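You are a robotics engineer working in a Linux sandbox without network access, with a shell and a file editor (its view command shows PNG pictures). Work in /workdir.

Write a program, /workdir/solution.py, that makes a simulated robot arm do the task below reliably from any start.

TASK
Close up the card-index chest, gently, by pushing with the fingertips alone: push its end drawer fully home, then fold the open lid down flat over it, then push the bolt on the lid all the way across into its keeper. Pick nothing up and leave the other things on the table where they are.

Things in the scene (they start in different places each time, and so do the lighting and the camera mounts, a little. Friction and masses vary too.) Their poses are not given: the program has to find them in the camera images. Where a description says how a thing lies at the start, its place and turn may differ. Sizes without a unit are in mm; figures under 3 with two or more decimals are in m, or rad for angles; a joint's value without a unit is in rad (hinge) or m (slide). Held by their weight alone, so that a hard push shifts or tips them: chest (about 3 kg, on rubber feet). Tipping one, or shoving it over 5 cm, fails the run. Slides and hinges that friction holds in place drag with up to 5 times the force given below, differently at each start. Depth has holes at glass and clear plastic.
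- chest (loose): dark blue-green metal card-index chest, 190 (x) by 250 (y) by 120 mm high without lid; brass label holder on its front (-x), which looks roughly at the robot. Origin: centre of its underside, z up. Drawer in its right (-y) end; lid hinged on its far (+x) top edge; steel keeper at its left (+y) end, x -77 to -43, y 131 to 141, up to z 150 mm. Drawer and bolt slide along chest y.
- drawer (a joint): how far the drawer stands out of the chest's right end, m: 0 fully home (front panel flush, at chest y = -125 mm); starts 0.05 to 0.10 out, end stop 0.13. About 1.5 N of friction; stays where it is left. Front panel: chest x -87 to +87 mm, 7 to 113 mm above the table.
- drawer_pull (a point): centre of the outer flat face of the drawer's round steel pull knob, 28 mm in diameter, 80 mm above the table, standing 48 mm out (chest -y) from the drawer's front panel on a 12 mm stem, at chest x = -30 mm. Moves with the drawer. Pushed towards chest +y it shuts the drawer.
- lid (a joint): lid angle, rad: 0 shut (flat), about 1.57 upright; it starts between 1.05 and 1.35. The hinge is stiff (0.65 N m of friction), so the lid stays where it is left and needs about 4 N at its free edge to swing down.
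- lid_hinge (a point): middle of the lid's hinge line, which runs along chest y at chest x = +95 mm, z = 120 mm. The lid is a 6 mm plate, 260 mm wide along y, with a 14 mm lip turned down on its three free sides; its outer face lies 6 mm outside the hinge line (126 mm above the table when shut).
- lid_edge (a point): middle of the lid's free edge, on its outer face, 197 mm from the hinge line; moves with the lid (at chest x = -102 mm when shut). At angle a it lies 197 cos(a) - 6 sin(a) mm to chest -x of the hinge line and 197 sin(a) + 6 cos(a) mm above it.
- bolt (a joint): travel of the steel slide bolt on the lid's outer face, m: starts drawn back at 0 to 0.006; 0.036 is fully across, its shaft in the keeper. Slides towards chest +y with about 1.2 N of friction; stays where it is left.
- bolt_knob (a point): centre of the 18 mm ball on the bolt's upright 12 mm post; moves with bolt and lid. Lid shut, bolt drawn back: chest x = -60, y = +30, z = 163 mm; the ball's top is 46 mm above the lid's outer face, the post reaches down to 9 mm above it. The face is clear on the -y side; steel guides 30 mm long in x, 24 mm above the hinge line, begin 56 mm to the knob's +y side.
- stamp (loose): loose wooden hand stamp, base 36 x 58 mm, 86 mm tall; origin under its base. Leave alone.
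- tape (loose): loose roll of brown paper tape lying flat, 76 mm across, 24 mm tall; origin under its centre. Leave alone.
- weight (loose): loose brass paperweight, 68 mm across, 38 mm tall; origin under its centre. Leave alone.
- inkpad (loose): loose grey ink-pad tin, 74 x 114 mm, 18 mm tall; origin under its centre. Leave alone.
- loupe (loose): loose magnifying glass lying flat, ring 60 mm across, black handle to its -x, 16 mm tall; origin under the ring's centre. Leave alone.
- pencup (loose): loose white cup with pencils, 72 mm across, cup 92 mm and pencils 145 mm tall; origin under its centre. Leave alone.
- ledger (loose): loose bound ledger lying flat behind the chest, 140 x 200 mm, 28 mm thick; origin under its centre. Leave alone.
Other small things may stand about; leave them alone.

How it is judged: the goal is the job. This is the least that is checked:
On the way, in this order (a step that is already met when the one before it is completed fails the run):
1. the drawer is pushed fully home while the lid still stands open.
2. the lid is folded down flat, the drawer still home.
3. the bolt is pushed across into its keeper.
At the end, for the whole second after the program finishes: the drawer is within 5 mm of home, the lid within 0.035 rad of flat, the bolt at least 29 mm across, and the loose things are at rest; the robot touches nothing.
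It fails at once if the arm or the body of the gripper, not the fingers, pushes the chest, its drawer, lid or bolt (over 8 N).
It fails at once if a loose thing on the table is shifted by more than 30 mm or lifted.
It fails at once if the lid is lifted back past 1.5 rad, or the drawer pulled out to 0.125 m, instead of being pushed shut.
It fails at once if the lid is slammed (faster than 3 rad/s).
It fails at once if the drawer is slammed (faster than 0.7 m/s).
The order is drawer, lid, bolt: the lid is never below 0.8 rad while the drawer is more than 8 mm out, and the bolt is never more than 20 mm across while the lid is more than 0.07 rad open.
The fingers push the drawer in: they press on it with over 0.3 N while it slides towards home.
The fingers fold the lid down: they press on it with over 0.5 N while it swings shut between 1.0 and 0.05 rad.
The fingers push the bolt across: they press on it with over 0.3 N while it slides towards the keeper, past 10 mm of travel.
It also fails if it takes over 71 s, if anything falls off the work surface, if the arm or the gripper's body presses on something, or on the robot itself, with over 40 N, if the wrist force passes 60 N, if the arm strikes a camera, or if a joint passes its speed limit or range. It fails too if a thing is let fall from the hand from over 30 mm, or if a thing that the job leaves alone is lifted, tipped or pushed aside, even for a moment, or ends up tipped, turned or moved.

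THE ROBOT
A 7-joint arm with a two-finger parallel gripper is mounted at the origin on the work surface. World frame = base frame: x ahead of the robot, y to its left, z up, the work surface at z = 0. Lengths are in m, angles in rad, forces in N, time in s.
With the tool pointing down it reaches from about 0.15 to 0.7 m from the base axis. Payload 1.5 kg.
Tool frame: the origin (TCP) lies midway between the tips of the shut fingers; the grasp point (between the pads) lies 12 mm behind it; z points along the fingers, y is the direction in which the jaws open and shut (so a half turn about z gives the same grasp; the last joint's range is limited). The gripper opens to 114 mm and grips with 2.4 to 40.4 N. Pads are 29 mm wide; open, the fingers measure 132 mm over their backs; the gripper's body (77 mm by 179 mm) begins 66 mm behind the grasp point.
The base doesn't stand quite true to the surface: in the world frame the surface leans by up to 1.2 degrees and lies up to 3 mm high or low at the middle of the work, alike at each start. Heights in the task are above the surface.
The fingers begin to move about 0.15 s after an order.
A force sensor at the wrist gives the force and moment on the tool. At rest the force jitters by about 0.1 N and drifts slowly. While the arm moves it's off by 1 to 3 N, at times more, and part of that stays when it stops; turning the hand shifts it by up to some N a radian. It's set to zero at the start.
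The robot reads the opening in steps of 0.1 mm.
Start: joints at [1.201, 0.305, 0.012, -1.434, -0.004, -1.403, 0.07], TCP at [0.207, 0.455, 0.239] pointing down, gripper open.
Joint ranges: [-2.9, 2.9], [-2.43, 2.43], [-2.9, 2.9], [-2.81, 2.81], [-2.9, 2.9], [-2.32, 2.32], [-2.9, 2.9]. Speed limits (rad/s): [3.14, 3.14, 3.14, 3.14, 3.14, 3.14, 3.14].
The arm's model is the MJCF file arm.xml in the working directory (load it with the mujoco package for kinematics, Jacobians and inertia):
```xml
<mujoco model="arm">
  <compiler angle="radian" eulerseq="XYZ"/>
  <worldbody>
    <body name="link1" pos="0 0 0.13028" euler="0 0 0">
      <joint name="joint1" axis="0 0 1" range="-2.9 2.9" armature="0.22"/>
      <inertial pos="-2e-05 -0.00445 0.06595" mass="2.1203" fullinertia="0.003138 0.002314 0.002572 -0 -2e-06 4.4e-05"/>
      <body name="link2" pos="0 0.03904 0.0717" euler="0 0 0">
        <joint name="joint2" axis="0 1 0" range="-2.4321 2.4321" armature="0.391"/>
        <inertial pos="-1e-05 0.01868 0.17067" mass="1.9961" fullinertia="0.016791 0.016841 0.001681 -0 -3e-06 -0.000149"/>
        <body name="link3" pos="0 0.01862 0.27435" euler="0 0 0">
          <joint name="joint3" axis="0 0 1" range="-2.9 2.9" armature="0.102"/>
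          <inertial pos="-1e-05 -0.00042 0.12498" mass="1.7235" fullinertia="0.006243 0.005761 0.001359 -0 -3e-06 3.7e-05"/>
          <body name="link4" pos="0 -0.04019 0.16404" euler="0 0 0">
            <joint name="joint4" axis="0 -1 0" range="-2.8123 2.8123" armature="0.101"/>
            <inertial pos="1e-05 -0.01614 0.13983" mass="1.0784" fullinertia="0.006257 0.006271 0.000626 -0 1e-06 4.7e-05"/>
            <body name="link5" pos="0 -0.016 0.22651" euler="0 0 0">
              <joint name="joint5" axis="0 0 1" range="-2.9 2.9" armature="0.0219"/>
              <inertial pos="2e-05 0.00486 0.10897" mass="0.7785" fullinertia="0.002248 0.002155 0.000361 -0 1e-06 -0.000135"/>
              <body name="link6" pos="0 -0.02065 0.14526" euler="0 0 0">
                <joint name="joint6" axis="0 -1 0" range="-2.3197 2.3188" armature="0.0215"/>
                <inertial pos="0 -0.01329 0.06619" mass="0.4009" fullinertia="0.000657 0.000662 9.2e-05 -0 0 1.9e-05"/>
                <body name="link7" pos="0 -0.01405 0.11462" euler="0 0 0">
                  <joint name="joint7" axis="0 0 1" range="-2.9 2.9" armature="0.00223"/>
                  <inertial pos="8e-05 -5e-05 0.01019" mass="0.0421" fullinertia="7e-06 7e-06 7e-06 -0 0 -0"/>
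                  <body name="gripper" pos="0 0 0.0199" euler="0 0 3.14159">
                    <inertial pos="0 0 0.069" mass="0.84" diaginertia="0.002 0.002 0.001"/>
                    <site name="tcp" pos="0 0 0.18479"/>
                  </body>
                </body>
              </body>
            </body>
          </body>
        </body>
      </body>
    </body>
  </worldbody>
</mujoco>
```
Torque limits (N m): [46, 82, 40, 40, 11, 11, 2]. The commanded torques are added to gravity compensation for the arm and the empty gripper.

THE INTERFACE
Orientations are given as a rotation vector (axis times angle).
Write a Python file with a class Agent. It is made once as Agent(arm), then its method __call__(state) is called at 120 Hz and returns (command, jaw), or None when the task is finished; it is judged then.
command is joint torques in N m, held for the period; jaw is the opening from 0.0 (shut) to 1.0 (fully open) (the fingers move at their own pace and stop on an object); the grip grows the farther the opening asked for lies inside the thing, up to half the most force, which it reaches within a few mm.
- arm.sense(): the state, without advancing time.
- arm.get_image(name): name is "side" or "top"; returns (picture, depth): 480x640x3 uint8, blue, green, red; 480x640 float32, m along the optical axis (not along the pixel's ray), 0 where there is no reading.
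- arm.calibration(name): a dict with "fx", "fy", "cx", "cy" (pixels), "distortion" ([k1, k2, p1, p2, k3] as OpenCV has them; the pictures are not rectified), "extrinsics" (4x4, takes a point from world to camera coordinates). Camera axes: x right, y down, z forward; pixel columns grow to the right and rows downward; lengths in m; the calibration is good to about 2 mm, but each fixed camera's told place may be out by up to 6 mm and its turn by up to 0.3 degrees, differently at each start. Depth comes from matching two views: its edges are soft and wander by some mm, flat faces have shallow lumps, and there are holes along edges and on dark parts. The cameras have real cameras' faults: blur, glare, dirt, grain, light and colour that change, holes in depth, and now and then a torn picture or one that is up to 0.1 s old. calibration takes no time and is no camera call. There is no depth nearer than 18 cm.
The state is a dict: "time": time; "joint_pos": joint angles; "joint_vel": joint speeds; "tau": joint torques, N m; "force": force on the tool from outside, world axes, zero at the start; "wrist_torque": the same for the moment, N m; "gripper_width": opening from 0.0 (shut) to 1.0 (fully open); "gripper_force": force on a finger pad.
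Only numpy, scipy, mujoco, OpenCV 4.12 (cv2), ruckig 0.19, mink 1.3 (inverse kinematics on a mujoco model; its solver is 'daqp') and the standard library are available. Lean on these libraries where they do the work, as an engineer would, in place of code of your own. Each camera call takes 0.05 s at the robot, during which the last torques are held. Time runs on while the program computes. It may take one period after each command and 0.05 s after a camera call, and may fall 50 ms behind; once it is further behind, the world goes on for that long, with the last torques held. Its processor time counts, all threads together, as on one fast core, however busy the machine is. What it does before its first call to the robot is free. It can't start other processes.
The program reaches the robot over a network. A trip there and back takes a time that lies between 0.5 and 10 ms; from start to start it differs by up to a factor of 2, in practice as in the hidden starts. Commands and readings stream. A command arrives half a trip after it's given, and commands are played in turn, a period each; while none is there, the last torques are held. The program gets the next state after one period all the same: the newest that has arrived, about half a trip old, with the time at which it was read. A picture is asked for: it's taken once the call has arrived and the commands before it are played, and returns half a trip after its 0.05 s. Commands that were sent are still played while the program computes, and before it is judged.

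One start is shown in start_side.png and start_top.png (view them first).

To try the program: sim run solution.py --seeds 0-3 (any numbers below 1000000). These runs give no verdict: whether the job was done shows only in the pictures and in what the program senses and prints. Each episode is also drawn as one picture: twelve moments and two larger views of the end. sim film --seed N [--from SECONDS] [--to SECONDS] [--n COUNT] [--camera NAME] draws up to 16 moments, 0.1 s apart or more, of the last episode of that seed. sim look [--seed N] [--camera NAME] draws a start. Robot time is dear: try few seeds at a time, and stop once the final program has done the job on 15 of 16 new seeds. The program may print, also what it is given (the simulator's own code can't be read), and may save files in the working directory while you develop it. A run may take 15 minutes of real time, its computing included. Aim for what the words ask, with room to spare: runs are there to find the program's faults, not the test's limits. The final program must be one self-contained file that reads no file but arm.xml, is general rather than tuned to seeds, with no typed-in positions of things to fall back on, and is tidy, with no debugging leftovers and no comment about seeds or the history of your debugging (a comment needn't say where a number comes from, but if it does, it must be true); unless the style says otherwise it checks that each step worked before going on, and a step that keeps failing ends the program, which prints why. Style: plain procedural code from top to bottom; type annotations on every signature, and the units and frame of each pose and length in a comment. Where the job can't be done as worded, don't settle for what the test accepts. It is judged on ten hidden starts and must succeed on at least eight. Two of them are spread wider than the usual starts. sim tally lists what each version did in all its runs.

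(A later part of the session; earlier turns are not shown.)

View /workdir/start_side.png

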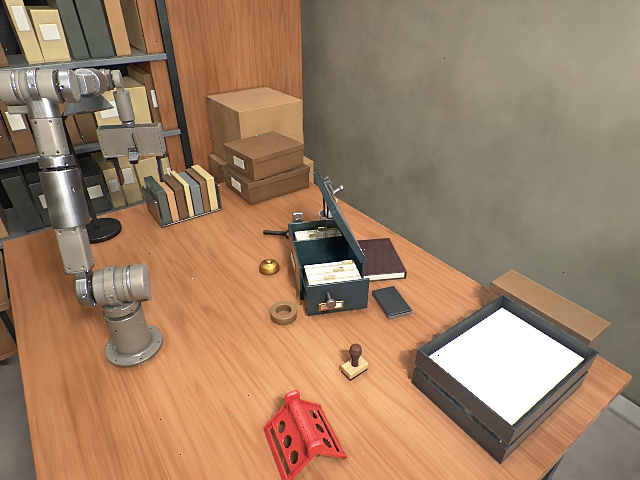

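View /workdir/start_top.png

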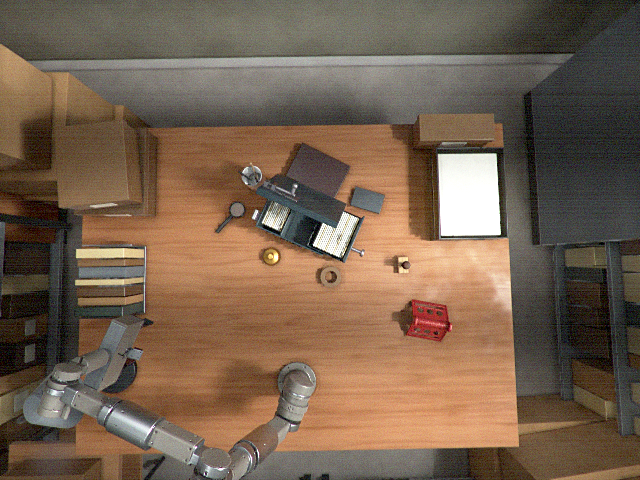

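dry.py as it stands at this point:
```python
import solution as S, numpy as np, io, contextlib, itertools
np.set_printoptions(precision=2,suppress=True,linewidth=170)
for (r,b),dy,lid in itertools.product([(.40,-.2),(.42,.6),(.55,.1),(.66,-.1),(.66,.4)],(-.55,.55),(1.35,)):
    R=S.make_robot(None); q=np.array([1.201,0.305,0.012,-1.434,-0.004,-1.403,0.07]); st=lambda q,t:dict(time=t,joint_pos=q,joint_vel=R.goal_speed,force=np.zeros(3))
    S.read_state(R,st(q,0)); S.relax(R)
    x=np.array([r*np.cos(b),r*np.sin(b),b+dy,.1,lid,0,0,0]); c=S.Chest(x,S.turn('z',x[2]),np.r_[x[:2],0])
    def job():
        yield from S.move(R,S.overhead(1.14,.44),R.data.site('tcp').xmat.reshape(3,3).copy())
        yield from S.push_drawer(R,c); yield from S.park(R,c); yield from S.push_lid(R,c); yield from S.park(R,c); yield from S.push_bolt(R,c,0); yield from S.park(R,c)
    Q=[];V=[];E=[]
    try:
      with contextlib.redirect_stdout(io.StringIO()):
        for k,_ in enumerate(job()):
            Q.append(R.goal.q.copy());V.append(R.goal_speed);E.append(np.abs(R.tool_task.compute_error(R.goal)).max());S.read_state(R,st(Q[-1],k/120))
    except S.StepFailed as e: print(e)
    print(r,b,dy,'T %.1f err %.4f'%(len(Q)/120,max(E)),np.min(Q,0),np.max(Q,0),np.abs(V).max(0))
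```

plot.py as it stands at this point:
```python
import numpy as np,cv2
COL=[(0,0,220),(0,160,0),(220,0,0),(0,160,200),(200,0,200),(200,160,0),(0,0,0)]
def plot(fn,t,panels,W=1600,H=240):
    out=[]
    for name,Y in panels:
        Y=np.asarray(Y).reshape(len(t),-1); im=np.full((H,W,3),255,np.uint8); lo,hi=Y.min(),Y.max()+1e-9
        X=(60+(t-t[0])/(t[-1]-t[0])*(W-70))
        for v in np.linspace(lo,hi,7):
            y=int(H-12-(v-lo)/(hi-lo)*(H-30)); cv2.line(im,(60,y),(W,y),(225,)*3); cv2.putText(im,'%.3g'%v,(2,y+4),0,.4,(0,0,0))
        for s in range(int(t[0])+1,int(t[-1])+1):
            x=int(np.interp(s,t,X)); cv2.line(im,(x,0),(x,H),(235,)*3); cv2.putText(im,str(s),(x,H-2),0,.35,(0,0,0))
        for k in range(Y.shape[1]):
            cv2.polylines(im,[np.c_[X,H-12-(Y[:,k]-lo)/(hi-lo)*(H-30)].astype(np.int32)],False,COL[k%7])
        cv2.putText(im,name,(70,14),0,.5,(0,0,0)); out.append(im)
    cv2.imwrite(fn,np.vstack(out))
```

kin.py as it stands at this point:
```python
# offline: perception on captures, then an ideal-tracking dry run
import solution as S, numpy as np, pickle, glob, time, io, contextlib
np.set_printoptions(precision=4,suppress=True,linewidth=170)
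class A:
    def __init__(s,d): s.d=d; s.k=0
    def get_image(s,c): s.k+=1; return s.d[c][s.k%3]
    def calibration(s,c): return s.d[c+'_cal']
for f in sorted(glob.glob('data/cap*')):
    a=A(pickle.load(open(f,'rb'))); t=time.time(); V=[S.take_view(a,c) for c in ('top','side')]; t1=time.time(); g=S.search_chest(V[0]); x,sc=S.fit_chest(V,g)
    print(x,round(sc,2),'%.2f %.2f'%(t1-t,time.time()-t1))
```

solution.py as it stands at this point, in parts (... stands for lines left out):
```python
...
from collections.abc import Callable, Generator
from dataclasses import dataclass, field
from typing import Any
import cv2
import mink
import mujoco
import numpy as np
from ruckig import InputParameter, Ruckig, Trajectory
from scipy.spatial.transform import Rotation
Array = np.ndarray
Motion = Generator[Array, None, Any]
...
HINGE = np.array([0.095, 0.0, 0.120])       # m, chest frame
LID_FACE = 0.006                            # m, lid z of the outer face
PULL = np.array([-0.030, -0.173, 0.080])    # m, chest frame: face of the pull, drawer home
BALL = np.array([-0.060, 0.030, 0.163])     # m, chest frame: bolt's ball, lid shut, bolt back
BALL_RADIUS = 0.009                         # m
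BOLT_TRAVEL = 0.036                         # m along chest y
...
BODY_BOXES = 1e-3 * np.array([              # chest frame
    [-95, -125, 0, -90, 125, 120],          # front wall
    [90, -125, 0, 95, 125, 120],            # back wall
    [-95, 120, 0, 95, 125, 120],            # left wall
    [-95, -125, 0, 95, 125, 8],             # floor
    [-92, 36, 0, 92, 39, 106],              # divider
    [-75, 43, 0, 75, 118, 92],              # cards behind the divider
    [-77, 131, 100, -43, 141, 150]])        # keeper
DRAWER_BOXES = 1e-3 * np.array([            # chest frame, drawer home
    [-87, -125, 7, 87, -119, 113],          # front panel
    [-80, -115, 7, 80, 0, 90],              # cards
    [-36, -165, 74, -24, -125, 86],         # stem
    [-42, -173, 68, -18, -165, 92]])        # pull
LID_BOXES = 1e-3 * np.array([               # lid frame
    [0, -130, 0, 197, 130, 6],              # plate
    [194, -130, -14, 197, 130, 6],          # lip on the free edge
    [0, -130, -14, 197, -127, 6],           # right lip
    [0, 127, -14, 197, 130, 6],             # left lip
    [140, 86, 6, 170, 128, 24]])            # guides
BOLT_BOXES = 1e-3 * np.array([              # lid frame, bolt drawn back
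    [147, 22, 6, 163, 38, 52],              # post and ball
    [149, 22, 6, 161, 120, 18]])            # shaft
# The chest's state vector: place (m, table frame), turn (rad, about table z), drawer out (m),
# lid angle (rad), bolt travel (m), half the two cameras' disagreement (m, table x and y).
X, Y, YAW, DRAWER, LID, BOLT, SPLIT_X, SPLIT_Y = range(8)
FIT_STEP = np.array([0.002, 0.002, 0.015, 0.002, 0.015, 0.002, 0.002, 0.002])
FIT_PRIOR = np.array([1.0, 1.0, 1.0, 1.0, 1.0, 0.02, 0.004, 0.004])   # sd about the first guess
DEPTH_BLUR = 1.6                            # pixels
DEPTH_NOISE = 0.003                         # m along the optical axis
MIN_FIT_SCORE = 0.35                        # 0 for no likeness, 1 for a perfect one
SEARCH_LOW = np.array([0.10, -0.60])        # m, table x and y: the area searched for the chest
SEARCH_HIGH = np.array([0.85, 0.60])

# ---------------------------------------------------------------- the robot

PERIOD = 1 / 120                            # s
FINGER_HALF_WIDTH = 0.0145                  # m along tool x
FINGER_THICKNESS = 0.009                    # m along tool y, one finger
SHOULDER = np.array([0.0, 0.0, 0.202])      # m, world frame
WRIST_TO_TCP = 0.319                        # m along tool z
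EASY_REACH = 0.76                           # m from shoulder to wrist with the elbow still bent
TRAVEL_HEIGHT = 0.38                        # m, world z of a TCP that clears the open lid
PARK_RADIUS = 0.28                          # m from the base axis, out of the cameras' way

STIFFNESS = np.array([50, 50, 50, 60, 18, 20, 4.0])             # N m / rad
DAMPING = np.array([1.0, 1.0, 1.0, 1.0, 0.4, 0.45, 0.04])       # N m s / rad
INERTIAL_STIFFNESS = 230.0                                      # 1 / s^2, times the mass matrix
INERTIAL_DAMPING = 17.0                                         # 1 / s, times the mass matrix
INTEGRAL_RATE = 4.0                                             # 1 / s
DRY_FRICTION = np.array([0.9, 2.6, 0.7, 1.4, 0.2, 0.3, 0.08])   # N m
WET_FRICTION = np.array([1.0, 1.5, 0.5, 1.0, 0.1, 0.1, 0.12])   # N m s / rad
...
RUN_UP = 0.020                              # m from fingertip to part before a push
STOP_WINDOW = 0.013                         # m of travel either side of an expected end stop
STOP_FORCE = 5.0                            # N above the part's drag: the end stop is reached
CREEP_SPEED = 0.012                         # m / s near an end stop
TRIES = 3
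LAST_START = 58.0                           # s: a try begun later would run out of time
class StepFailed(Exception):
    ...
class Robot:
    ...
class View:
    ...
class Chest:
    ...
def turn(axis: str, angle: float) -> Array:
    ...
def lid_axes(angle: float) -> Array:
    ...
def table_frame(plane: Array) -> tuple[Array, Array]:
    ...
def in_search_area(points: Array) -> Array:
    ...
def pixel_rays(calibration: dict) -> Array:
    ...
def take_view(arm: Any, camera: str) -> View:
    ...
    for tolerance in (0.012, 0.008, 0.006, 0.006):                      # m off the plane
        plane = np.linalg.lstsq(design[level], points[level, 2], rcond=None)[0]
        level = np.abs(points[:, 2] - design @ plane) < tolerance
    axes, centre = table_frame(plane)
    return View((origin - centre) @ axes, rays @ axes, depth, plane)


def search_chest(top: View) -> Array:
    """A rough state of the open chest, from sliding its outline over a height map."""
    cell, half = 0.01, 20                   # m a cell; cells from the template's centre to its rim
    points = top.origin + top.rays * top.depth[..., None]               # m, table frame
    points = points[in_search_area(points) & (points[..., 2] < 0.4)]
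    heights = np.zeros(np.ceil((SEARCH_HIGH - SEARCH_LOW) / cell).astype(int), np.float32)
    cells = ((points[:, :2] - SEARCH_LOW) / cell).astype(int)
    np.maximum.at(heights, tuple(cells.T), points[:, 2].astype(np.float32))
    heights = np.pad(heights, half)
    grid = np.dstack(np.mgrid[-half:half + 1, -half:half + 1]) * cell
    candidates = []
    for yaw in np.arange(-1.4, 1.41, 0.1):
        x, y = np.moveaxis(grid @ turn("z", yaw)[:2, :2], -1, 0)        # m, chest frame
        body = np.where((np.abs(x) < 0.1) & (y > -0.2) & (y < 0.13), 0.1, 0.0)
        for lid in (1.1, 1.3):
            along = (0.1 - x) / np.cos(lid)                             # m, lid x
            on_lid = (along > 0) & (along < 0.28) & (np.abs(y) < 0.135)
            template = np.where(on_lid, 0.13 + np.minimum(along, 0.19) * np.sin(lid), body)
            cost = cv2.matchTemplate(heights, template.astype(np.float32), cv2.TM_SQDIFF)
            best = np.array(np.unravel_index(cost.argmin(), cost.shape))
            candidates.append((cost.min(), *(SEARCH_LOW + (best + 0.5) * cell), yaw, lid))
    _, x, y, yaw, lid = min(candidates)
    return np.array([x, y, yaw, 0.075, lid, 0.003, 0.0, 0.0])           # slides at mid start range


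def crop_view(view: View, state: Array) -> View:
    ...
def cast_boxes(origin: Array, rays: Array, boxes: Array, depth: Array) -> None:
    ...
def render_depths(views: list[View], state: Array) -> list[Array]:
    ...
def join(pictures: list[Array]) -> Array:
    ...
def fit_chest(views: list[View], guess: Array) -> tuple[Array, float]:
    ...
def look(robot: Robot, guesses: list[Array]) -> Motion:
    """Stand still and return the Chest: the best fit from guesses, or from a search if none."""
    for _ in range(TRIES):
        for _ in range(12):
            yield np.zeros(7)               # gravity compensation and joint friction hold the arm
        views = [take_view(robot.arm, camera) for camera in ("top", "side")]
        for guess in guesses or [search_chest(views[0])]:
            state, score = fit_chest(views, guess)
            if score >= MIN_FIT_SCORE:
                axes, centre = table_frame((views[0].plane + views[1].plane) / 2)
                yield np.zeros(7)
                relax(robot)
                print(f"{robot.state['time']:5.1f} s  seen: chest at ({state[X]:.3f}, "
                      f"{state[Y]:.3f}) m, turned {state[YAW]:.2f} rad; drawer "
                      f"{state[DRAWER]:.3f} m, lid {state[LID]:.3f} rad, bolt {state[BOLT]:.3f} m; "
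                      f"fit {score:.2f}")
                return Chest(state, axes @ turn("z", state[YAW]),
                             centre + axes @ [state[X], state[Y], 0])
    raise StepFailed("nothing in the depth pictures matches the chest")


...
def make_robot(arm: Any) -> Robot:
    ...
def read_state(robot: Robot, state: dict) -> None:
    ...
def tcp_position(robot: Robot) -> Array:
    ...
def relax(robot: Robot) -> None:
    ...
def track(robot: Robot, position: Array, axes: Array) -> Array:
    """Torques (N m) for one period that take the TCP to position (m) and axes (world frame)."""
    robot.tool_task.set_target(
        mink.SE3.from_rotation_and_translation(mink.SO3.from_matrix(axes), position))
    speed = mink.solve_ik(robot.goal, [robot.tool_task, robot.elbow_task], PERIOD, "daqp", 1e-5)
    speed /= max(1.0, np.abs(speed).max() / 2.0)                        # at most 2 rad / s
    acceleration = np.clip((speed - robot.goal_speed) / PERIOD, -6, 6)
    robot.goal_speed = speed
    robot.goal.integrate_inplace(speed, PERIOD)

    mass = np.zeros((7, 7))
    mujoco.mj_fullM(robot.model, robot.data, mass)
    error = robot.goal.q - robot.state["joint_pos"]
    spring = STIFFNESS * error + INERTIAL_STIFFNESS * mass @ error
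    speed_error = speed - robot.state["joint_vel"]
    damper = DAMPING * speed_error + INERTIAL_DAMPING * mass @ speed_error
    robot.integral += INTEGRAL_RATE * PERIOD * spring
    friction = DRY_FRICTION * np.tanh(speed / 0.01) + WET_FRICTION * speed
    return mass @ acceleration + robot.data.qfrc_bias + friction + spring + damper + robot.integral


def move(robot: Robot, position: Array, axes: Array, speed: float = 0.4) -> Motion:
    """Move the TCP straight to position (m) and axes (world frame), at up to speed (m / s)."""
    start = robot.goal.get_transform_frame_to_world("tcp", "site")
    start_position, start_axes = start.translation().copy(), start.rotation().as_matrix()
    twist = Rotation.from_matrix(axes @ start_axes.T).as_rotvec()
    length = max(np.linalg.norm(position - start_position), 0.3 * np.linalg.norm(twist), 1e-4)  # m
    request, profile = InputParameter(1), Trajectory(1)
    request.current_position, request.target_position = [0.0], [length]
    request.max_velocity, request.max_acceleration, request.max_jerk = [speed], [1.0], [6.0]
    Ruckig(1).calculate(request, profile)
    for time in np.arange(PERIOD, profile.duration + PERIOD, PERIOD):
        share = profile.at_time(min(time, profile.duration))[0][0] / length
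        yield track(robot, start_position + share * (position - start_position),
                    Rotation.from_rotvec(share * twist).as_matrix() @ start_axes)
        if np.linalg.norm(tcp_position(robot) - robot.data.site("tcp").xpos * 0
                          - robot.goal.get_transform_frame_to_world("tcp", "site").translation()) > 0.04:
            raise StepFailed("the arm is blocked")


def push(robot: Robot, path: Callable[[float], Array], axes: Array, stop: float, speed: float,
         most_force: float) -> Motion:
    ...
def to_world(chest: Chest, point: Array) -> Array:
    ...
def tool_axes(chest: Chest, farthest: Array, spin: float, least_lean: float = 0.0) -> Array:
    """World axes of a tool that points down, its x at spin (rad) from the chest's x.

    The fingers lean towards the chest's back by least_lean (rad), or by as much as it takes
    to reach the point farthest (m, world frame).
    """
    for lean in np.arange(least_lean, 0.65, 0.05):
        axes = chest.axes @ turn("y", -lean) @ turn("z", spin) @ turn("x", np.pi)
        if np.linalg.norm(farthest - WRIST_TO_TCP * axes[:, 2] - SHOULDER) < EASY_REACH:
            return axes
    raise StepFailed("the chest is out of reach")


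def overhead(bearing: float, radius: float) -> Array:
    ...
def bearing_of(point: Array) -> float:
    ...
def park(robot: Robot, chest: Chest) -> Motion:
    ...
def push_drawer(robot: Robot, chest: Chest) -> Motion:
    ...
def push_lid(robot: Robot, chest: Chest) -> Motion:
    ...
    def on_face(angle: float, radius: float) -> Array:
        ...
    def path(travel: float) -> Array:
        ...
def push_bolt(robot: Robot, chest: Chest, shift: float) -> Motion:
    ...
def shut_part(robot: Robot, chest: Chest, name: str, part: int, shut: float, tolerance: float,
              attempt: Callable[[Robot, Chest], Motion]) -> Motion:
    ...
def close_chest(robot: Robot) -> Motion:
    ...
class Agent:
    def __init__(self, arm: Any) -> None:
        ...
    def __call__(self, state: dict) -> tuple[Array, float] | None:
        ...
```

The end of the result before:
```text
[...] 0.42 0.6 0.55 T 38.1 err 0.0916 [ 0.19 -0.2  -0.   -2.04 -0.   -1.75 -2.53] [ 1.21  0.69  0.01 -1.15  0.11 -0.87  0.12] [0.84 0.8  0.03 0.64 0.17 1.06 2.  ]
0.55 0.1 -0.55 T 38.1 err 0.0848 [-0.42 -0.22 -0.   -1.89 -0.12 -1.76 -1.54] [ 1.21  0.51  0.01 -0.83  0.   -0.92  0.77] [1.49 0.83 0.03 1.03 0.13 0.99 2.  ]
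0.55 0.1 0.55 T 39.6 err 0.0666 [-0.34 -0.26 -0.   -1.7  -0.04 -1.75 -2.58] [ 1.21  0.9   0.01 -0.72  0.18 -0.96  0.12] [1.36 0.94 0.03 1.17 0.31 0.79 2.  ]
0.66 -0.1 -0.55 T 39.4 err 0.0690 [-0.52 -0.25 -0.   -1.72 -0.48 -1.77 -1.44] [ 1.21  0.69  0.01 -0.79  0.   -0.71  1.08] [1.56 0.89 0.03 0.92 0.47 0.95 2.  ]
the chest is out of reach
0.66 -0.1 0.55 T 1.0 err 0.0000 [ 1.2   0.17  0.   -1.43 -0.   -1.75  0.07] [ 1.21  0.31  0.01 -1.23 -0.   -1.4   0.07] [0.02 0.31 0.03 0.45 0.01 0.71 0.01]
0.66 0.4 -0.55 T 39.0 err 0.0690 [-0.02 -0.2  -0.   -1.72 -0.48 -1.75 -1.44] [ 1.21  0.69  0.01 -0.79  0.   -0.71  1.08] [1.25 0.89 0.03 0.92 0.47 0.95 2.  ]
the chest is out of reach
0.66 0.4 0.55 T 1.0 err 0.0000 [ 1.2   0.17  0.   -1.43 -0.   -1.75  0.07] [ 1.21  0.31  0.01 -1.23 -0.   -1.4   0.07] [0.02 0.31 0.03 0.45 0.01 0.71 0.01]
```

```bash
cd /workdir; python - <<'E'
s=open('solution.py').read()
def rep(a,b):
    global s
    assert s.count(a)==1,a
    s=s.replace(a,b)
rep('''def search_chest(top: View) -> Array:
    """A rough state of the open chest, from sliding its outline over a height map."""''','''def search_chest(top: View) -> list[Array]:
    """Rough states of the open chest, best first, from sliding its outline over a height map."""''')
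rep('''        for lid in (1.1, 1.3):
''','''        mask = ((np.abs(x) < 0.14) & (y > -0.25) & (y < 0.16)).astype(np.float32)
        for lid in (1.1, 1.3):
''')
rep('''cost = cv2.matchTemplate(heights, template.astype(np.float32), cv2.TM_SQDIFF)''','''cost = cv2.matchTemplate(heights, template.astype(np.float32), cv2.TM_SQDIFF,
                                     mask=mask) / mask.sum()''')
rep("cell, half = 0.01, 20 ","cell, half = 0.01, 29 ")
rep('''    _, x, y, yaw, lid = min(candidates)
    return np.array([x, y, yaw, 0.075, lid, 0.003, 0.0, 0.0])           # slides at mid start range
''','''    guesses: list[Array] = []
    for _, x, y, yaw, lid in sorted(candidates):
        if all(np.hypot(x - g[X], y - g[Y]) > 0.05 or abs(yaw - g[YAW]) > 0.25 for g in guesses):
            guesses.append(np.array([x, y, yaw, 0.075, lid, 0.003, 0, 0]))  # slides at mid range
    return guesses[:3]
''')
rep("guesses or [search_chest(views[0])]","guesses or search_chest(views[0])")
rep("the best fit from guesses, or from a search if none","the first good fit from guesses, or from a search")
rep("MIN_FIT_SCORE = 0.35","MIN_FIT_SCORE = 0.42")
rep('''        yield track(robot, start_position + share * (position - start_position),
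                    Rotation.from_rotvec(share * twist).as_matrix() @ start_axes)
        if np.linalg.norm(tcp_position(robot) - robot.data.site("tcp").xpos * 0
                          - robot.goal.get_transform_frame_to_world("tcp", "site").translation()) > 0.04:
''','''        waypoint = start_position + share * (position - start_position)
        yield track(robot, waypoint, Rotation.from_rotvec(share * twist).as_matrix() @ start_axes)
        if np.linalg.norm(waypoint - tcp_position(robot)) > 0.05:
''')
rep("0.3 * np.linalg.norm(twist)","0.38 * np.linalg.norm(twist)")
rep("np.abs(speed).max() / 2.0)                        # at most 2 rad / s","np.abs(speed).max() / 2.4)                        # at most 2.4 rad / s")
rep('''    for lean in np.arange(least_lean, 0.65, 0.05):
        axes = chest.axes @ turn("y", -lean) @ turn("z", spin) @ turn("x", np.pi)
        if np.linalg.norm(farthest - WRIST_TO_TCP * axes[:, 2] - SHOULDER) < EASY_REACH:
            return axes
''','''    for reach in (EASY_REACH, FULL_REACH):
        for lean in np.arange(least_lean, 0.62, 0.05):
            axes = chest.axes @ turn("y", -lean) @ turn("z", spin) @ turn("x", np.pi)
            if np.linalg.norm(farthest - WRIST_TO_TCP * axes[:, 2] - SHOULDER) < reach:
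                return axes
''')
rep("TRAVEL_HEIGHT = 0.38 ","FULL_REACH = 0.795                          # m from shoulder to wrist with it nearly straight\nTRAVEL_HEIGHT = 0.38 ")
open('solution.py','w').write(s)
E
sed -i 's/S.fit_chest(V,g)/S.fit_chest(V,g[0])/' kin.py; export OMP_NUM_THREADS=1 OPENBLAS_NUM_THREADS=1; python kin.py; python dry.py
cat > pl.py <<'E'
import pickle,sys,glob,numpy as np
from plot import plot
f=sys.argv[1] if len(sys.argv)>1 and sys.argv[1]!='-' else sorted(glob.glob('data/run*'))[-1]
L,V,C=pickle.load(open(f,'rb'))
if len(sys.argv)>2: L=L[(L[:,0]>float(sys.argv[2]))&(L[:,0]<float(sys.argv[3]))]
_,A,o=C[0]
plot('p.png',L[:,0],[('tcp chest',(L[:,32:35]-o)@A),('err mm',np.clip((L[:,35:38]-L[:,32:35])@A*1e3,-30,30)),('vel',L[:,15:22]),('tau',L[:,22:29]),('F chest',L[:,29:32]@A)])
E
```

```text
[ 0.5403  0.0184 -0.4128  0.0813  1.2028  0.0032  0.0056  0.0041] 0.56 0.11 0.81
[ 0.4242  0.1796  0.6513  0.0865  1.2355  0.0049 -0.0029  0.0078] 0.54 0.10 0.98
[0.4986 0.0939 0.0513 0.0766 1.1264 0.0063 0.0008 0.0013] 0.55 0.12 0.88
[ 0.584   0.0217  0.2753  0.0589  1.2442  0.0071 -0.0014 -0.0024] 0.53 0.09 0.91
[ 0.5075  0.1006  0.017   0.0914  1.2354  0.0043  0.0003 -0.0032] 0.56 0.09 0.75
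[ 0.6131  0.1085  0.0808  0.0691  1.1045  0.0019 -0.0014 -0.0018] 0.54 0.09 0.73
[ 0.5276  0.1141 -0.2571  0.0699  1.2026  0.0066 -0.001  -0.0016] 0.56 0.09 0.80
[0.3969 0.2533 0.609  0.0654 1.0792 0.0028 0.0015 0.0033] 0.55 0.11 0.94
[ 0.5151 -0.0192  0.1994  0.0891  1.1093  0.0012  0.0064 -0.0027] 0.58 0.11 0.97
[ 0.491   0.2296  0.0193  0.0814  1.111   0.0023  0.0013 -0.0029] 0.57 0.09 0.74
[ 0.5087 -0.0198 -0.3054  0.0592  1.0765  0.0026  0.003  -0.0006] 0.57 0.10 1.01
[ 0.4902  0.145   0.0634  0.0728  1.0972  0.0012 -0.0041 -0.0033] 0.55 0.11 0.84
0.4 -0.2 -0.55 T 38.2 err 0.0060 [-0.96 -0.43 -0.   -2.23 -0.13 -1.84 -1.78] [ 1.21  0.31  0.01 -1.23  0.   -0.84  0.85] [2.24 0.78 0.03 1.09 0.16 1.06 2.4 ]
0.4 -0.2 0.55 T 38.7 err 0.0000 [-0.62 -0.29 -0.   -2.09 -0.   -1.78 -2.54] [ 1.21  0.65  0.01 -1.23  0.12 -0.87  0.12] [1.66 0.78 0.03 0.7  0.18 1.11 2.15]
0.42 0.6 -0.55 T 37.7 err 0.0073 [-0.12 -0.23 -0.   -2.19 -0.13 -1.76 -1.74] [ 1.21  0.31  0.01 -1.23  0.   -0.85  0.84] [1.42 0.54 0.03 1.04 0.16 1.06 2.4 ]
0.42 0.6 0.55 T 38.8 err 0.0000 [ 0.19 -0.2  -0.   -2.04 -0.   -1.75 -2.53] [ 1.21  0.69  0.01 -1.15  0.11 -0.87  0.12] [0.77 0.8  0.03 0.64 0.17 1.06 1.82]
0.55 0.1 -0.55 T 38.3 err 0.0000 [-0.42 -0.22 -0.   -1.89 -0.12 -1.76 -1.54] [ 1.21  0.51  0.01 -0.83  0.   -0.92  0.77] [1.49 0.83 0.03 1.03 0.13 0.99 2.22]
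0.55 0.1 0.55 T 40.0 err 0.0031 [-0.34 -0.25 -0.   -1.7  -0.04 -1.75 -2.58] [ 1.21  0.9   0.01 -0.72  0.18 -0.96  0.12] [1.63 0.94 0.03 1.17 0.37 0.79 2.4 ]
0.66 -0.1 -0.55 T 39.5 err 0.0000 [-0.52 -0.25 -0.   -1.72 -0.48 -1.77 -1.44] [ 1.21  0.69  0.01 -0.79  0.   -0.71  1.08] [1.56 0.89 0.03 0.92 0.47 0.95 2.04]
0.66 -0.1 0.55 T 41.6 err 0.0528 [-0.76 -0.44 -0.   -1.79 -0.13 -1.75 -2.77] [ 1.21  1.08  0.01 -0.4   0.5  -0.75  0.12] [1.96 1.12 0.03 1.53 0.87 0.95 2.4 ]
0.66 0.4 -0.55 T 39.2 err 0.0000 [-0.02 -0.2  -0.   -1.72 -0.48 -1.75 -1.44] [ 1.21  0.69  0.01 -0.79  0.   -0.71  1.08] [1.25 0.89 0.03 0.92 0.47 0.95 2.04]
0.66 0.4 0.55 T 41.5 err 0.0386 [-0.26 -0.34 -0.   -1.72 -0.09 -1.75 -2.77] [ 1.21  1.08  0.01 -0.4   0.5  -0.75  0.12] [1.52 1.05 0.03 1.53 0.82 0.95 2.4 ]
```

```bash
cd /workdir; sed -i 's/speed: float = 0.4/speed: float = 0.32/' solution.py; cat solution.py tail.py > dev.py; sim run dev.py --seeds 0; python pl.py; cp $(ls -t pics/film* | head -1) f.png
```

View /workdir/p.png

View /workdir/f.png

```text
seed 0: ran (41.05 s, 1.2 s of it while the program computed)
  peaks (forces smoothed over 0.04 s; joint_speed as a share of its limit): {'wrist_N': 9.91, 'joint_speed': 0.54}
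  printed:
      0.9 s  seen: chest at (0.540, 0.019) m, turned -0.41 rad; drawer 0.082 m, lid 1.205 rad, bolt 0.003 m; fit 0.57
     11.7 s  felt: drag 3.4 N, stopped with 8.5 N, +3.6 mm from the expected end stop
     16.8 s  seen: chest at (0.541, 0.019) m, turned -0.42 rad; drawer -0.002 m, lid 1.200 rad, bolt 0.004 m; fit 0.59
     27.0 s  felt: drag 4.0 N, stopped with 9.1 N, +1.6 mm from the expected end stop
     29.9 s  seen: chest at (0.542, 0.021) m, turned -0.42 rad; drawer -0.000 m, lid -0.001 rad, bolt 0.000 m; fit 0.67
     36.4 s  felt: drag 4.4 N, stopped with 9.4 N, -2.6 mm from the expected end stop
     39.7 s  seen: chest at (0.542, 0.021) m, turned -0.41 rad; drawer 0.000 m, lid 0.000 rad, bolt 0.035 m; fit 0.66
    done: drawer home, lid flat, bolt across
    data/run_1799223350689.pkl
seed 0 drawn, picture: /workdir/pics/film_16_0.png
1 run
```

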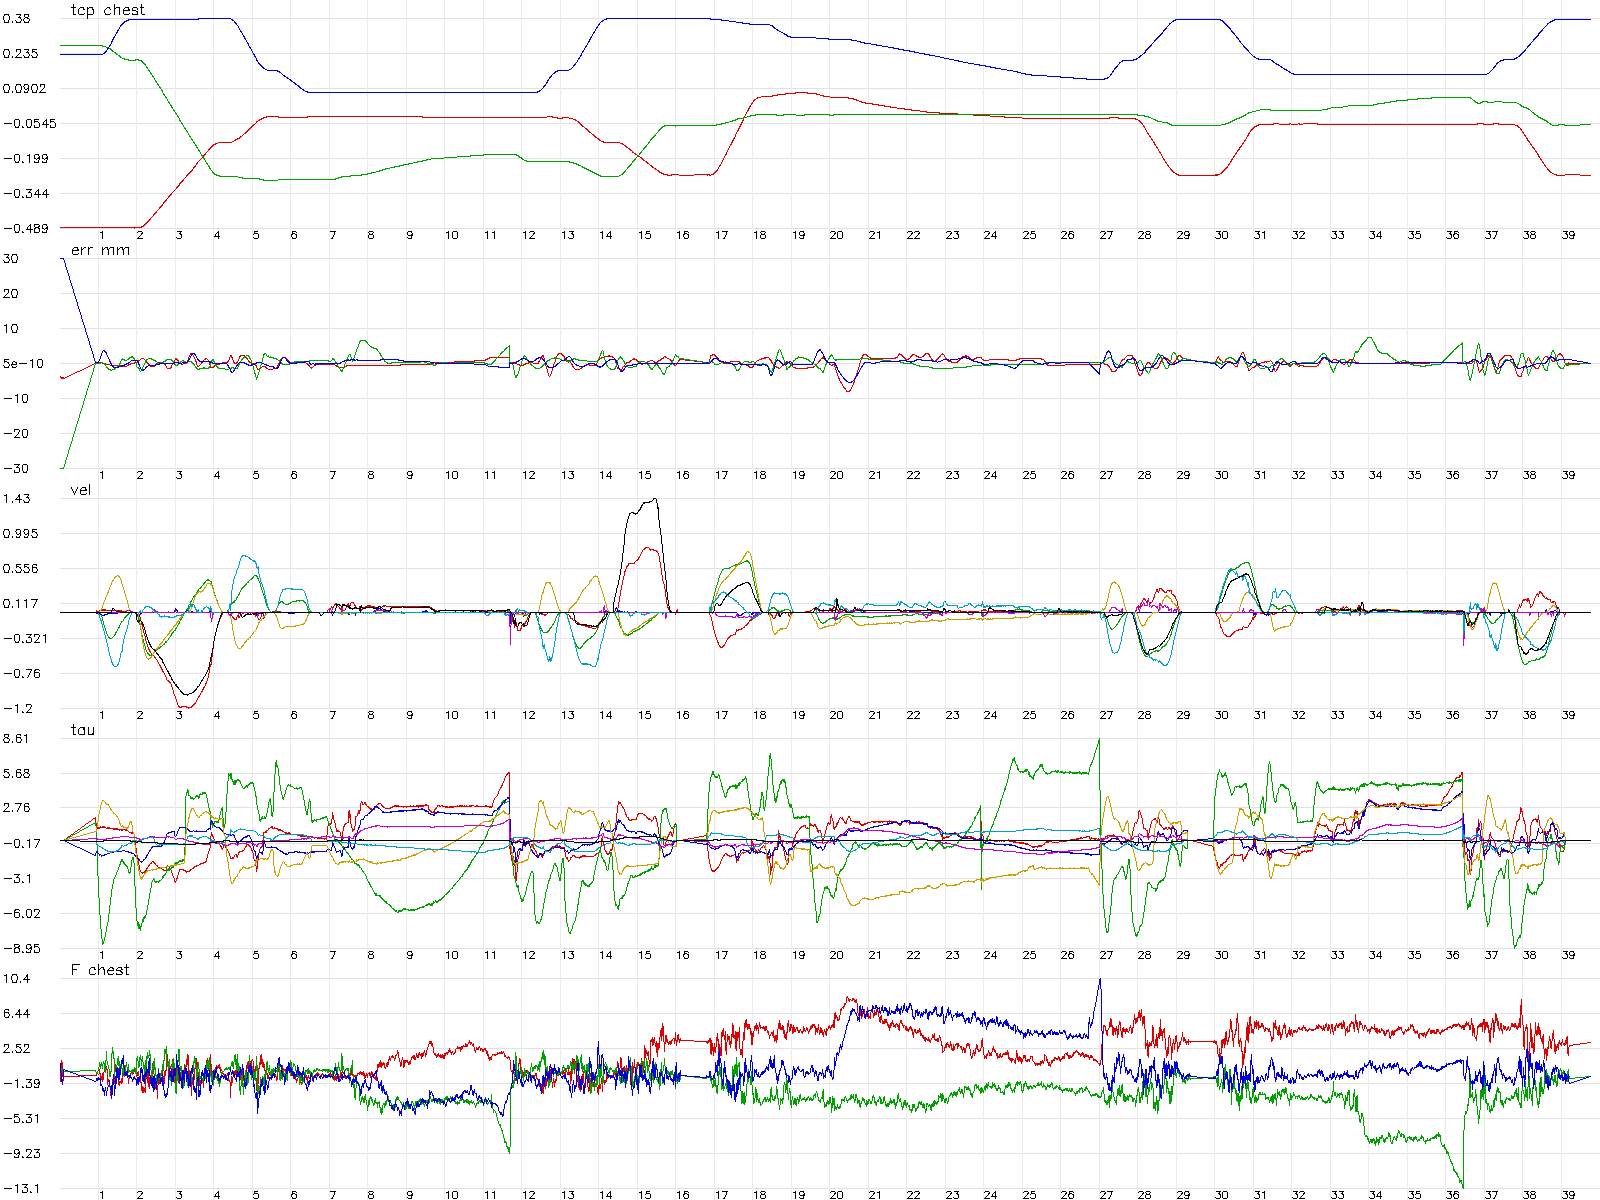

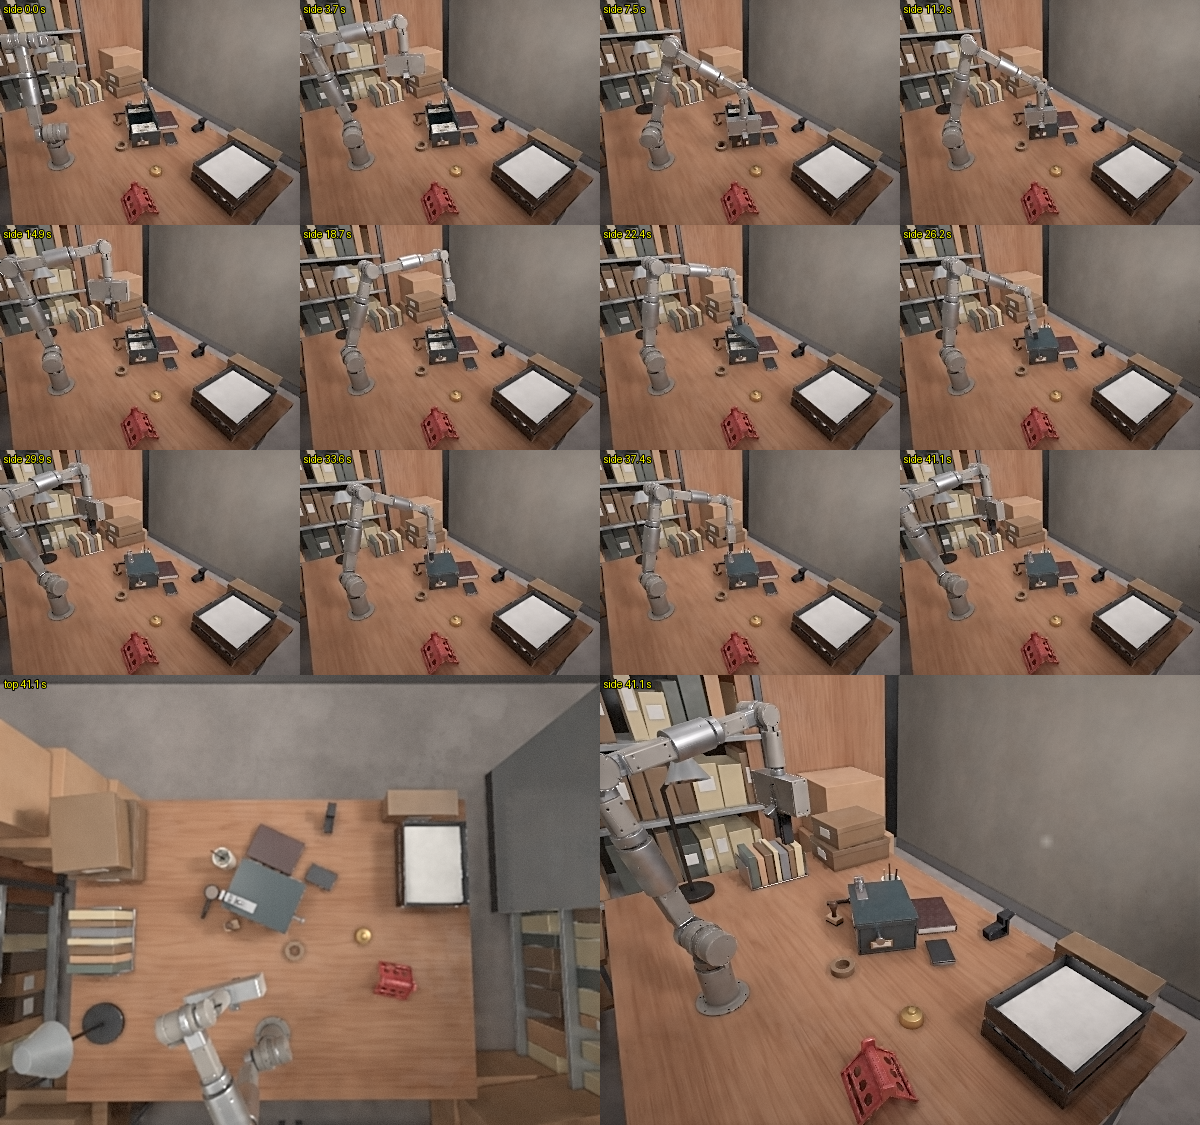

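```bash
cd /workdir; cat > an.py <<'E'
import pickle,sys,glob,numpy as np,cv2, solution as S
np.set_printoptions(precision=1,suppress=True,linewidth=170)
fs=sorted(glob.glob('data/run*'))[-int(sys.argv[1]):]; ims=[]
for f in fs:
    L,V,C=pickle.load(open(f,'rb')); x,A,o=C[0]
    P=(L[:,32:35]-o)@A; F=L[:,29:32]@A; M=L[:,38:41]@A; t=L[:,0]
    sm=lambda a:cv2.blur(a,(1,12))
    F=sm(F);M=sm(M)
    k=np.nonzero((abs(P[:,1]+.02)<.004)&(P[:,0]>P[:,0].max()-.004))[0]; i0=k[0]; F0=F[i0-20:i0].mean(0)
    i1=i0+np.argmin(P[i0:i0+1500,2]); f_=-(F[i0:i1]-F0); p=P[i0:i1]-[.0145,0,0]
    tip=(-f_[:,0]*p[:,2]+f_[:,2]*(p[:,0]+.08)).max()
    j=np.nonzero((abs(P[:,2]-.147)<.006)&(abs(P[:,0]+.06)<.008)&(t>t[i1]+2))[0]; j0=j[0]+55; j1=j[np.argmax(P[j,1])]
    dF=F[j1-40]-F[j0]; dM=M[j1-40]-M[j0]
    # clearance of tall things from the drawer corridor
    def pts(v):
        c,org,dep,pl,cal=v; ax,_=S.table_frame(pl); r=S.pixel_rays(cal)@cal['extrinsics'][:3,:3]@ax
        return (org+r*dep[...,None]-[x[0],x[1],0])@S.turn('z',x[2])
    Q=pts(V[0]); Q2=pts(V[-2]); m=(Q[...,2]>.05)&(Q[...,2]<.2)&(Q[...,1]<-.19-x[3])
    ys=-.173-x[3]-.049; q=Q[m]; cl=np.hypot(np.maximum(abs(q[:,0]+.03)-.009,0),np.maximum(ys-q[:,1],0)).min()
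    print(f[-10:],'xy',x[:2]*1e3,'lid %.2f'%x[4],'lidF %.1f tipM %.2f'%(np.linalg.norm(f_,axis=1).max(),tip),'ball dx %.1f'%(1e3*dM[2]/dF[1]),'chest shift',(C[-1][0]-x)[:3]*1e3,'clear %.0f'%(cl*1e3),'T %.1f'%t[-1])
    d=(Q2-Q)[...,2]; im=cv2.applyColorMap(np.clip(128+d*5000,0,255).astype(np.uint8),cv2.COLORMAP_JET); im[(V[0][2]==0)|(V[-2][2]==0)]=255
    ims.append(cv2.resize(im[110:340,150:440],None,fx=1.5,fy=1.5))
while len(ims)%4: ims.append(ims[0]*0)
cv2.imwrite('g.png',np.vstack([np.hstack(ims[i:i+4]) for i in range(0,len(ims),4)]))
E
sim run dev.py --seeds 1-6; python an.py 7
```

View /workdir/g.png

```text
seed 1: ran (54.87 s, 1.88 s of it while the program computed)
  peaks (forces smoothed over 0.04 s; joint_speed as a share of its limit): {'wrist_N': 11.61, 'joint_speed': 0.6}
  printed:
      1.0 s  seen: chest at (0.424, 0.179) m, turned 0.65 rad; drawer 0.087 m, lid 1.239 rad, bolt 0.003 m; fit 0.56
     12.3 s  felt: drag 6.4 N, stopped with 10.6 N, +13.1 mm from the expected end stop
     18.4 s  seen: chest at (0.417, 0.194) m, turned 0.65 rad; drawer -0.001 m, lid 1.234 rad, bolt 0.003 m; fit 0.55
    the drawer is not surely shut
     25.5 s  felt: drag 0.1 N, stopped with 6.1 N, -2.7 mm from the expected end stop
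     31.6 s  seen: chest at (0.418, 0.194) m, turned 0.64 rad; drawer -0.002 m, lid 1.236 rad, bolt 0.005 m; fit 0.56
     41.3 s  felt: drag 3.9 N, stopped with 9.0 N, -3.5 mm from the expected end stop
     44.1 s  seen: chest at (0.417, 0.196) m, turned 0.65 rad; drawer 0.004 m, lid -0.001 rad, bolt 0.007 m; fit 0.60
     50.4 s  felt: drag 2.8 N, stopped with 7.8 N, -1.6 mm from the expected end stop
     53.6 s  seen: chest at (0.417, 0.196) m, turned 0.64 rad; drawer 0.004 m, lid -0.002 rad, bolt 0.036 m; fit 0.61
    done: drawer home, lid flat, bolt across
    data/run_1799223523109.pkl
seed 2: ran (41.0 s, 1.18 s of it while the program computed)
  peaks (forces smoothed over 0.04 s; joint_speed as a share of its limit): {'wrist_N': 10.82, 'joint_speed': 0.49}
  printed:
      0.9 s  seen: chest at (0.507, 0.100) m, turned 0.02 rad; drawer 0.091 m, lid 1.238 rad, bolt 0.006 m; fit 0.56
     11.4 s  felt: drag 3.6 N, stopped with 8.7 N, -3.7 mm from the expected end stop
     16.8 s  seen: chest at (0.507, 0.101) m, turned 0.02 rad; drawer -0.000 m, lid 1.239 rad, bolt 0.004 m; fit 0.56
     27.2 s  felt: drag 4.6 N, stopped with 9.8 N, +2.0 mm from the expected end stop
     30.1 s  seen: chest at (0.508, 0.102) m, turned 0.01 rad; drawer 0.002 m, lid -0.002 rad, bolt 0.001 m; fit 0.64
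     36.5 s  felt: drag 1.6 N, stopped with 6.7 N, -2.2 mm from the expected end stop
     39.7 s  seen: chest at (0.507, 0.102) m, turned 0.02 rad; drawer 0.001 m, lid -0.004 rad, bolt 0.033 m; fit 0.64
    done: drawer home, lid flat, bolt across
    data/run_1799223482564.pkl
seed 3: ran (57.71 s, 1.78 s of it while the program computed)
  peaks (forces smoothed over 0.04 s; joint_speed as a share of its limit): {'wrist_N': 12.35, 'joint_speed': 0.54}
  printed:
      1.1 s  seen: chest at (0.584, 0.022) m, turned 0.28 rad; drawer 0.059 m, lid 1.242 rad, bolt 0.005 m; fit 0.55
     12.3 s  felt: drag 6.9 N, stopped with 11.2 N, +13.0 mm from the expected end stop
     18.5 s  seen: chest at (0.582, 0.030) m, turned 0.27 rad; drawer -0.002 m, lid 1.244 rad, bolt 0.002 m; fit 0.56
    the drawer is not surely shut
     26.7 s  felt: drag 0.3 N, stopped with 6.0 N, +4.1 mm from the expected end stop
     32.9 s  seen: chest at (0.582, 0.031) m, turned 0.27 rad; drawer -0.001 m, lid 1.242 rad, bolt 0.002 m; fit 0.56
     43.2 s  felt: drag 3.6 N, stopped with 8.8 N, -1.7 mm from the expected end stop
     46.4 s  seen: chest at (0.582, 0.032) m, turned 0.27 rad; drawer -0.001 m, lid -0.000 rad, bolt 0.004 m; fit 0.65
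     53.0 s  felt: drag 1.7 N, stopped with 6.8 N, -1.5 mm from the expected end stop
     56.4 s  seen: chest at (0.583, 0.031) m, turned 0.27 rad; drawer -0.002 m, lid -0.000 rad, bolt 0.038 m; fit 0.62
    done: drawer home, lid flat, bolt across
    data/run_1799223521976.pkl
seed 4: ran (39.86 s, 1.16 s of it while the program computed)
  peaks (forces smoothed over 0.04 s; joint_speed as a share of its limit): {'wrist_N': 12.72, 'joint_speed': 0.51}
  printed:
      0.9 s  seen: chest at (0.499, 0.094) m, turned 0.05 rad; drawer 0.076 m, lid 1.124 rad, bolt 0.004 m; fit 0.55
     11.8 s  felt: drag 5.9 N, stopped with 10.9 N, +8.7 mm from the expected end stop
     17.3 s  seen: chest at (0.502, 0.102) m, turned 0.07 rad; drawer -0.001 m, lid 1.128 rad, bolt 0.005 m; fit 0.55
     26.6 s  felt: drag 2.8 N, stopped with 7.9 N, -1.9 mm from the expected end stop
     29.5 s  seen: chest at (0.503, 0.103) m, turned 0.06 rad; drawer 0.001 m, lid -0.004 rad, bolt 0.005 m; fit 0.62
     35.3 s  felt: drag 3.4 N, stopped with 8.5 N, -9.0 mm from the expected end stop
     38.5 s  seen: chest at (0.502, 0.102) m, turned 0.06 rad; drawer 0.000 m, lid -0.005 rad, bolt 0.037 m; fit 0.63
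    done: drawer home, lid flat, bolt across
    data/run_1799223481500.pkl
seed 5: ran (41.55 s, 1.28 s of it while the program computed)
  peaks (forces smoothed over 0.04 s; joint_speed as a share of its limit): {'wrist_N': 11.47, 'joint_speed': 0.48}
  printed:
      1.0 s  seen: chest at (0.613, 0.109) m, turned 0.08 rad; drawer 0.070 m, lid 1.104 rad, bolt 0.001 m; fit 0.53
     11.2 s  felt: drag 3.3 N, stopped with 8.4 N, -1.2 mm from the expected end stop
     17.0 s  seen: chest at (0.613, 0.109) m, turned 0.08 rad; drawer -0.002 m, lid 1.103 rad, bolt 0.002 m; fit 0.56
     26.7 s  felt: drag 4.6 N, stopped with 9.7 N, -0.2 mm from the expected end stop
     29.9 s  seen: chest at (0.613, 0.110) m, turned 0.09 rad; drawer -0.000 m, lid 0.002 rad, bolt 0.006 m; fit 0.62
     36.7 s  felt: drag 4.4 N, stopped with 9.5 N, +0.4 mm from the expected end stop
     40.2 s  seen: chest at (0.614, 0.110) m, turned 0.09 rad; drawer -0.000 m, lid 0.005 rad, bolt 0.038 m; fit 0.61
    done: drawer home, lid flat, bolt across
    data/run_1799223599495.pkl
seed 6: ran (40.14 s, 1.03 s of it while the program computed)
  peaks (forces smoothed over 0.04 s; joint_speed as a share of its limit): {'wrist_N': 10.12, 'joint_speed': 0.57}
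  printed:
      0.8 s  seen: chest at (0.528, 0.114) m, turned -0.26 rad; drawer 0.069 m, lid 1.198 rad, bolt 0.009 m; fit 0.56
     10.9 s  felt: drag 3.5 N, stopped with 8.5 N, +2.9 mm from the expected end stop
     16.0 s  seen: chest at (0.528, 0.114) m, turned -0.26 rad; drawer -0.002 m, lid 1.202 rad, bolt 0.007 m; fit 0.55
     26.1 s  felt: drag 3.7 N, stopped with 8.7 N, +1.0 mm from the expected end stop
     29.1 s  seen: chest at (0.528, 0.116) m, turned -0.26 rad; drawer 0.001 m, lid -0.001 rad, bolt 0.008 m; fit 0.62
     35.5 s  felt: drag 3.5 N, stopped with 8.6 N, -2.4 mm from the expected end stop
     38.8 s  seen: chest at (0.529, 0.116) m, turned -0.26 rad; drawer 0.001 m, lid 0.002 rad, bolt 0.034 m; fit 0.62
    done: drawer home, lid flat, bolt across
    data/run_1799223596765.pkl
seed 1 drawn, picture: /workdir/pics/film_22_1.png
seed 2 drawn, picture: /workdir/pics/film_22_2.png
seed 3 drawn, picture: /workdir/pics/film_22_3.png
seed 4 drawn, picture: /workdir/pics/film_22_4.png
seed 5 drawn, picture: /workdir/pics/film_22_5.png
seed 6 drawn, picture: /workdir/pics/film_22_6.png
6 run
350689.pkl xy [540.5  18.7] lid 1.21 lidF 9.9 tipM 0.49 ball dx -3.2 chest shift [ 1.7  2.4 -1.8] clear 223 T 39.7
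Traceback (most recent call last):
  File "/workdir/an.py", line 9, in <module>
    k=np.nonzero((abs(P[:,1]+.02)<.004)&(P[:,0]>P[:,0].max()-.004))[0]; i0=k[0]; F0=F[i0-20:i0].mean(0)
                                                                           ~^^^
IndexError: index 0 is out of bounds for axis 0 with size 0
```

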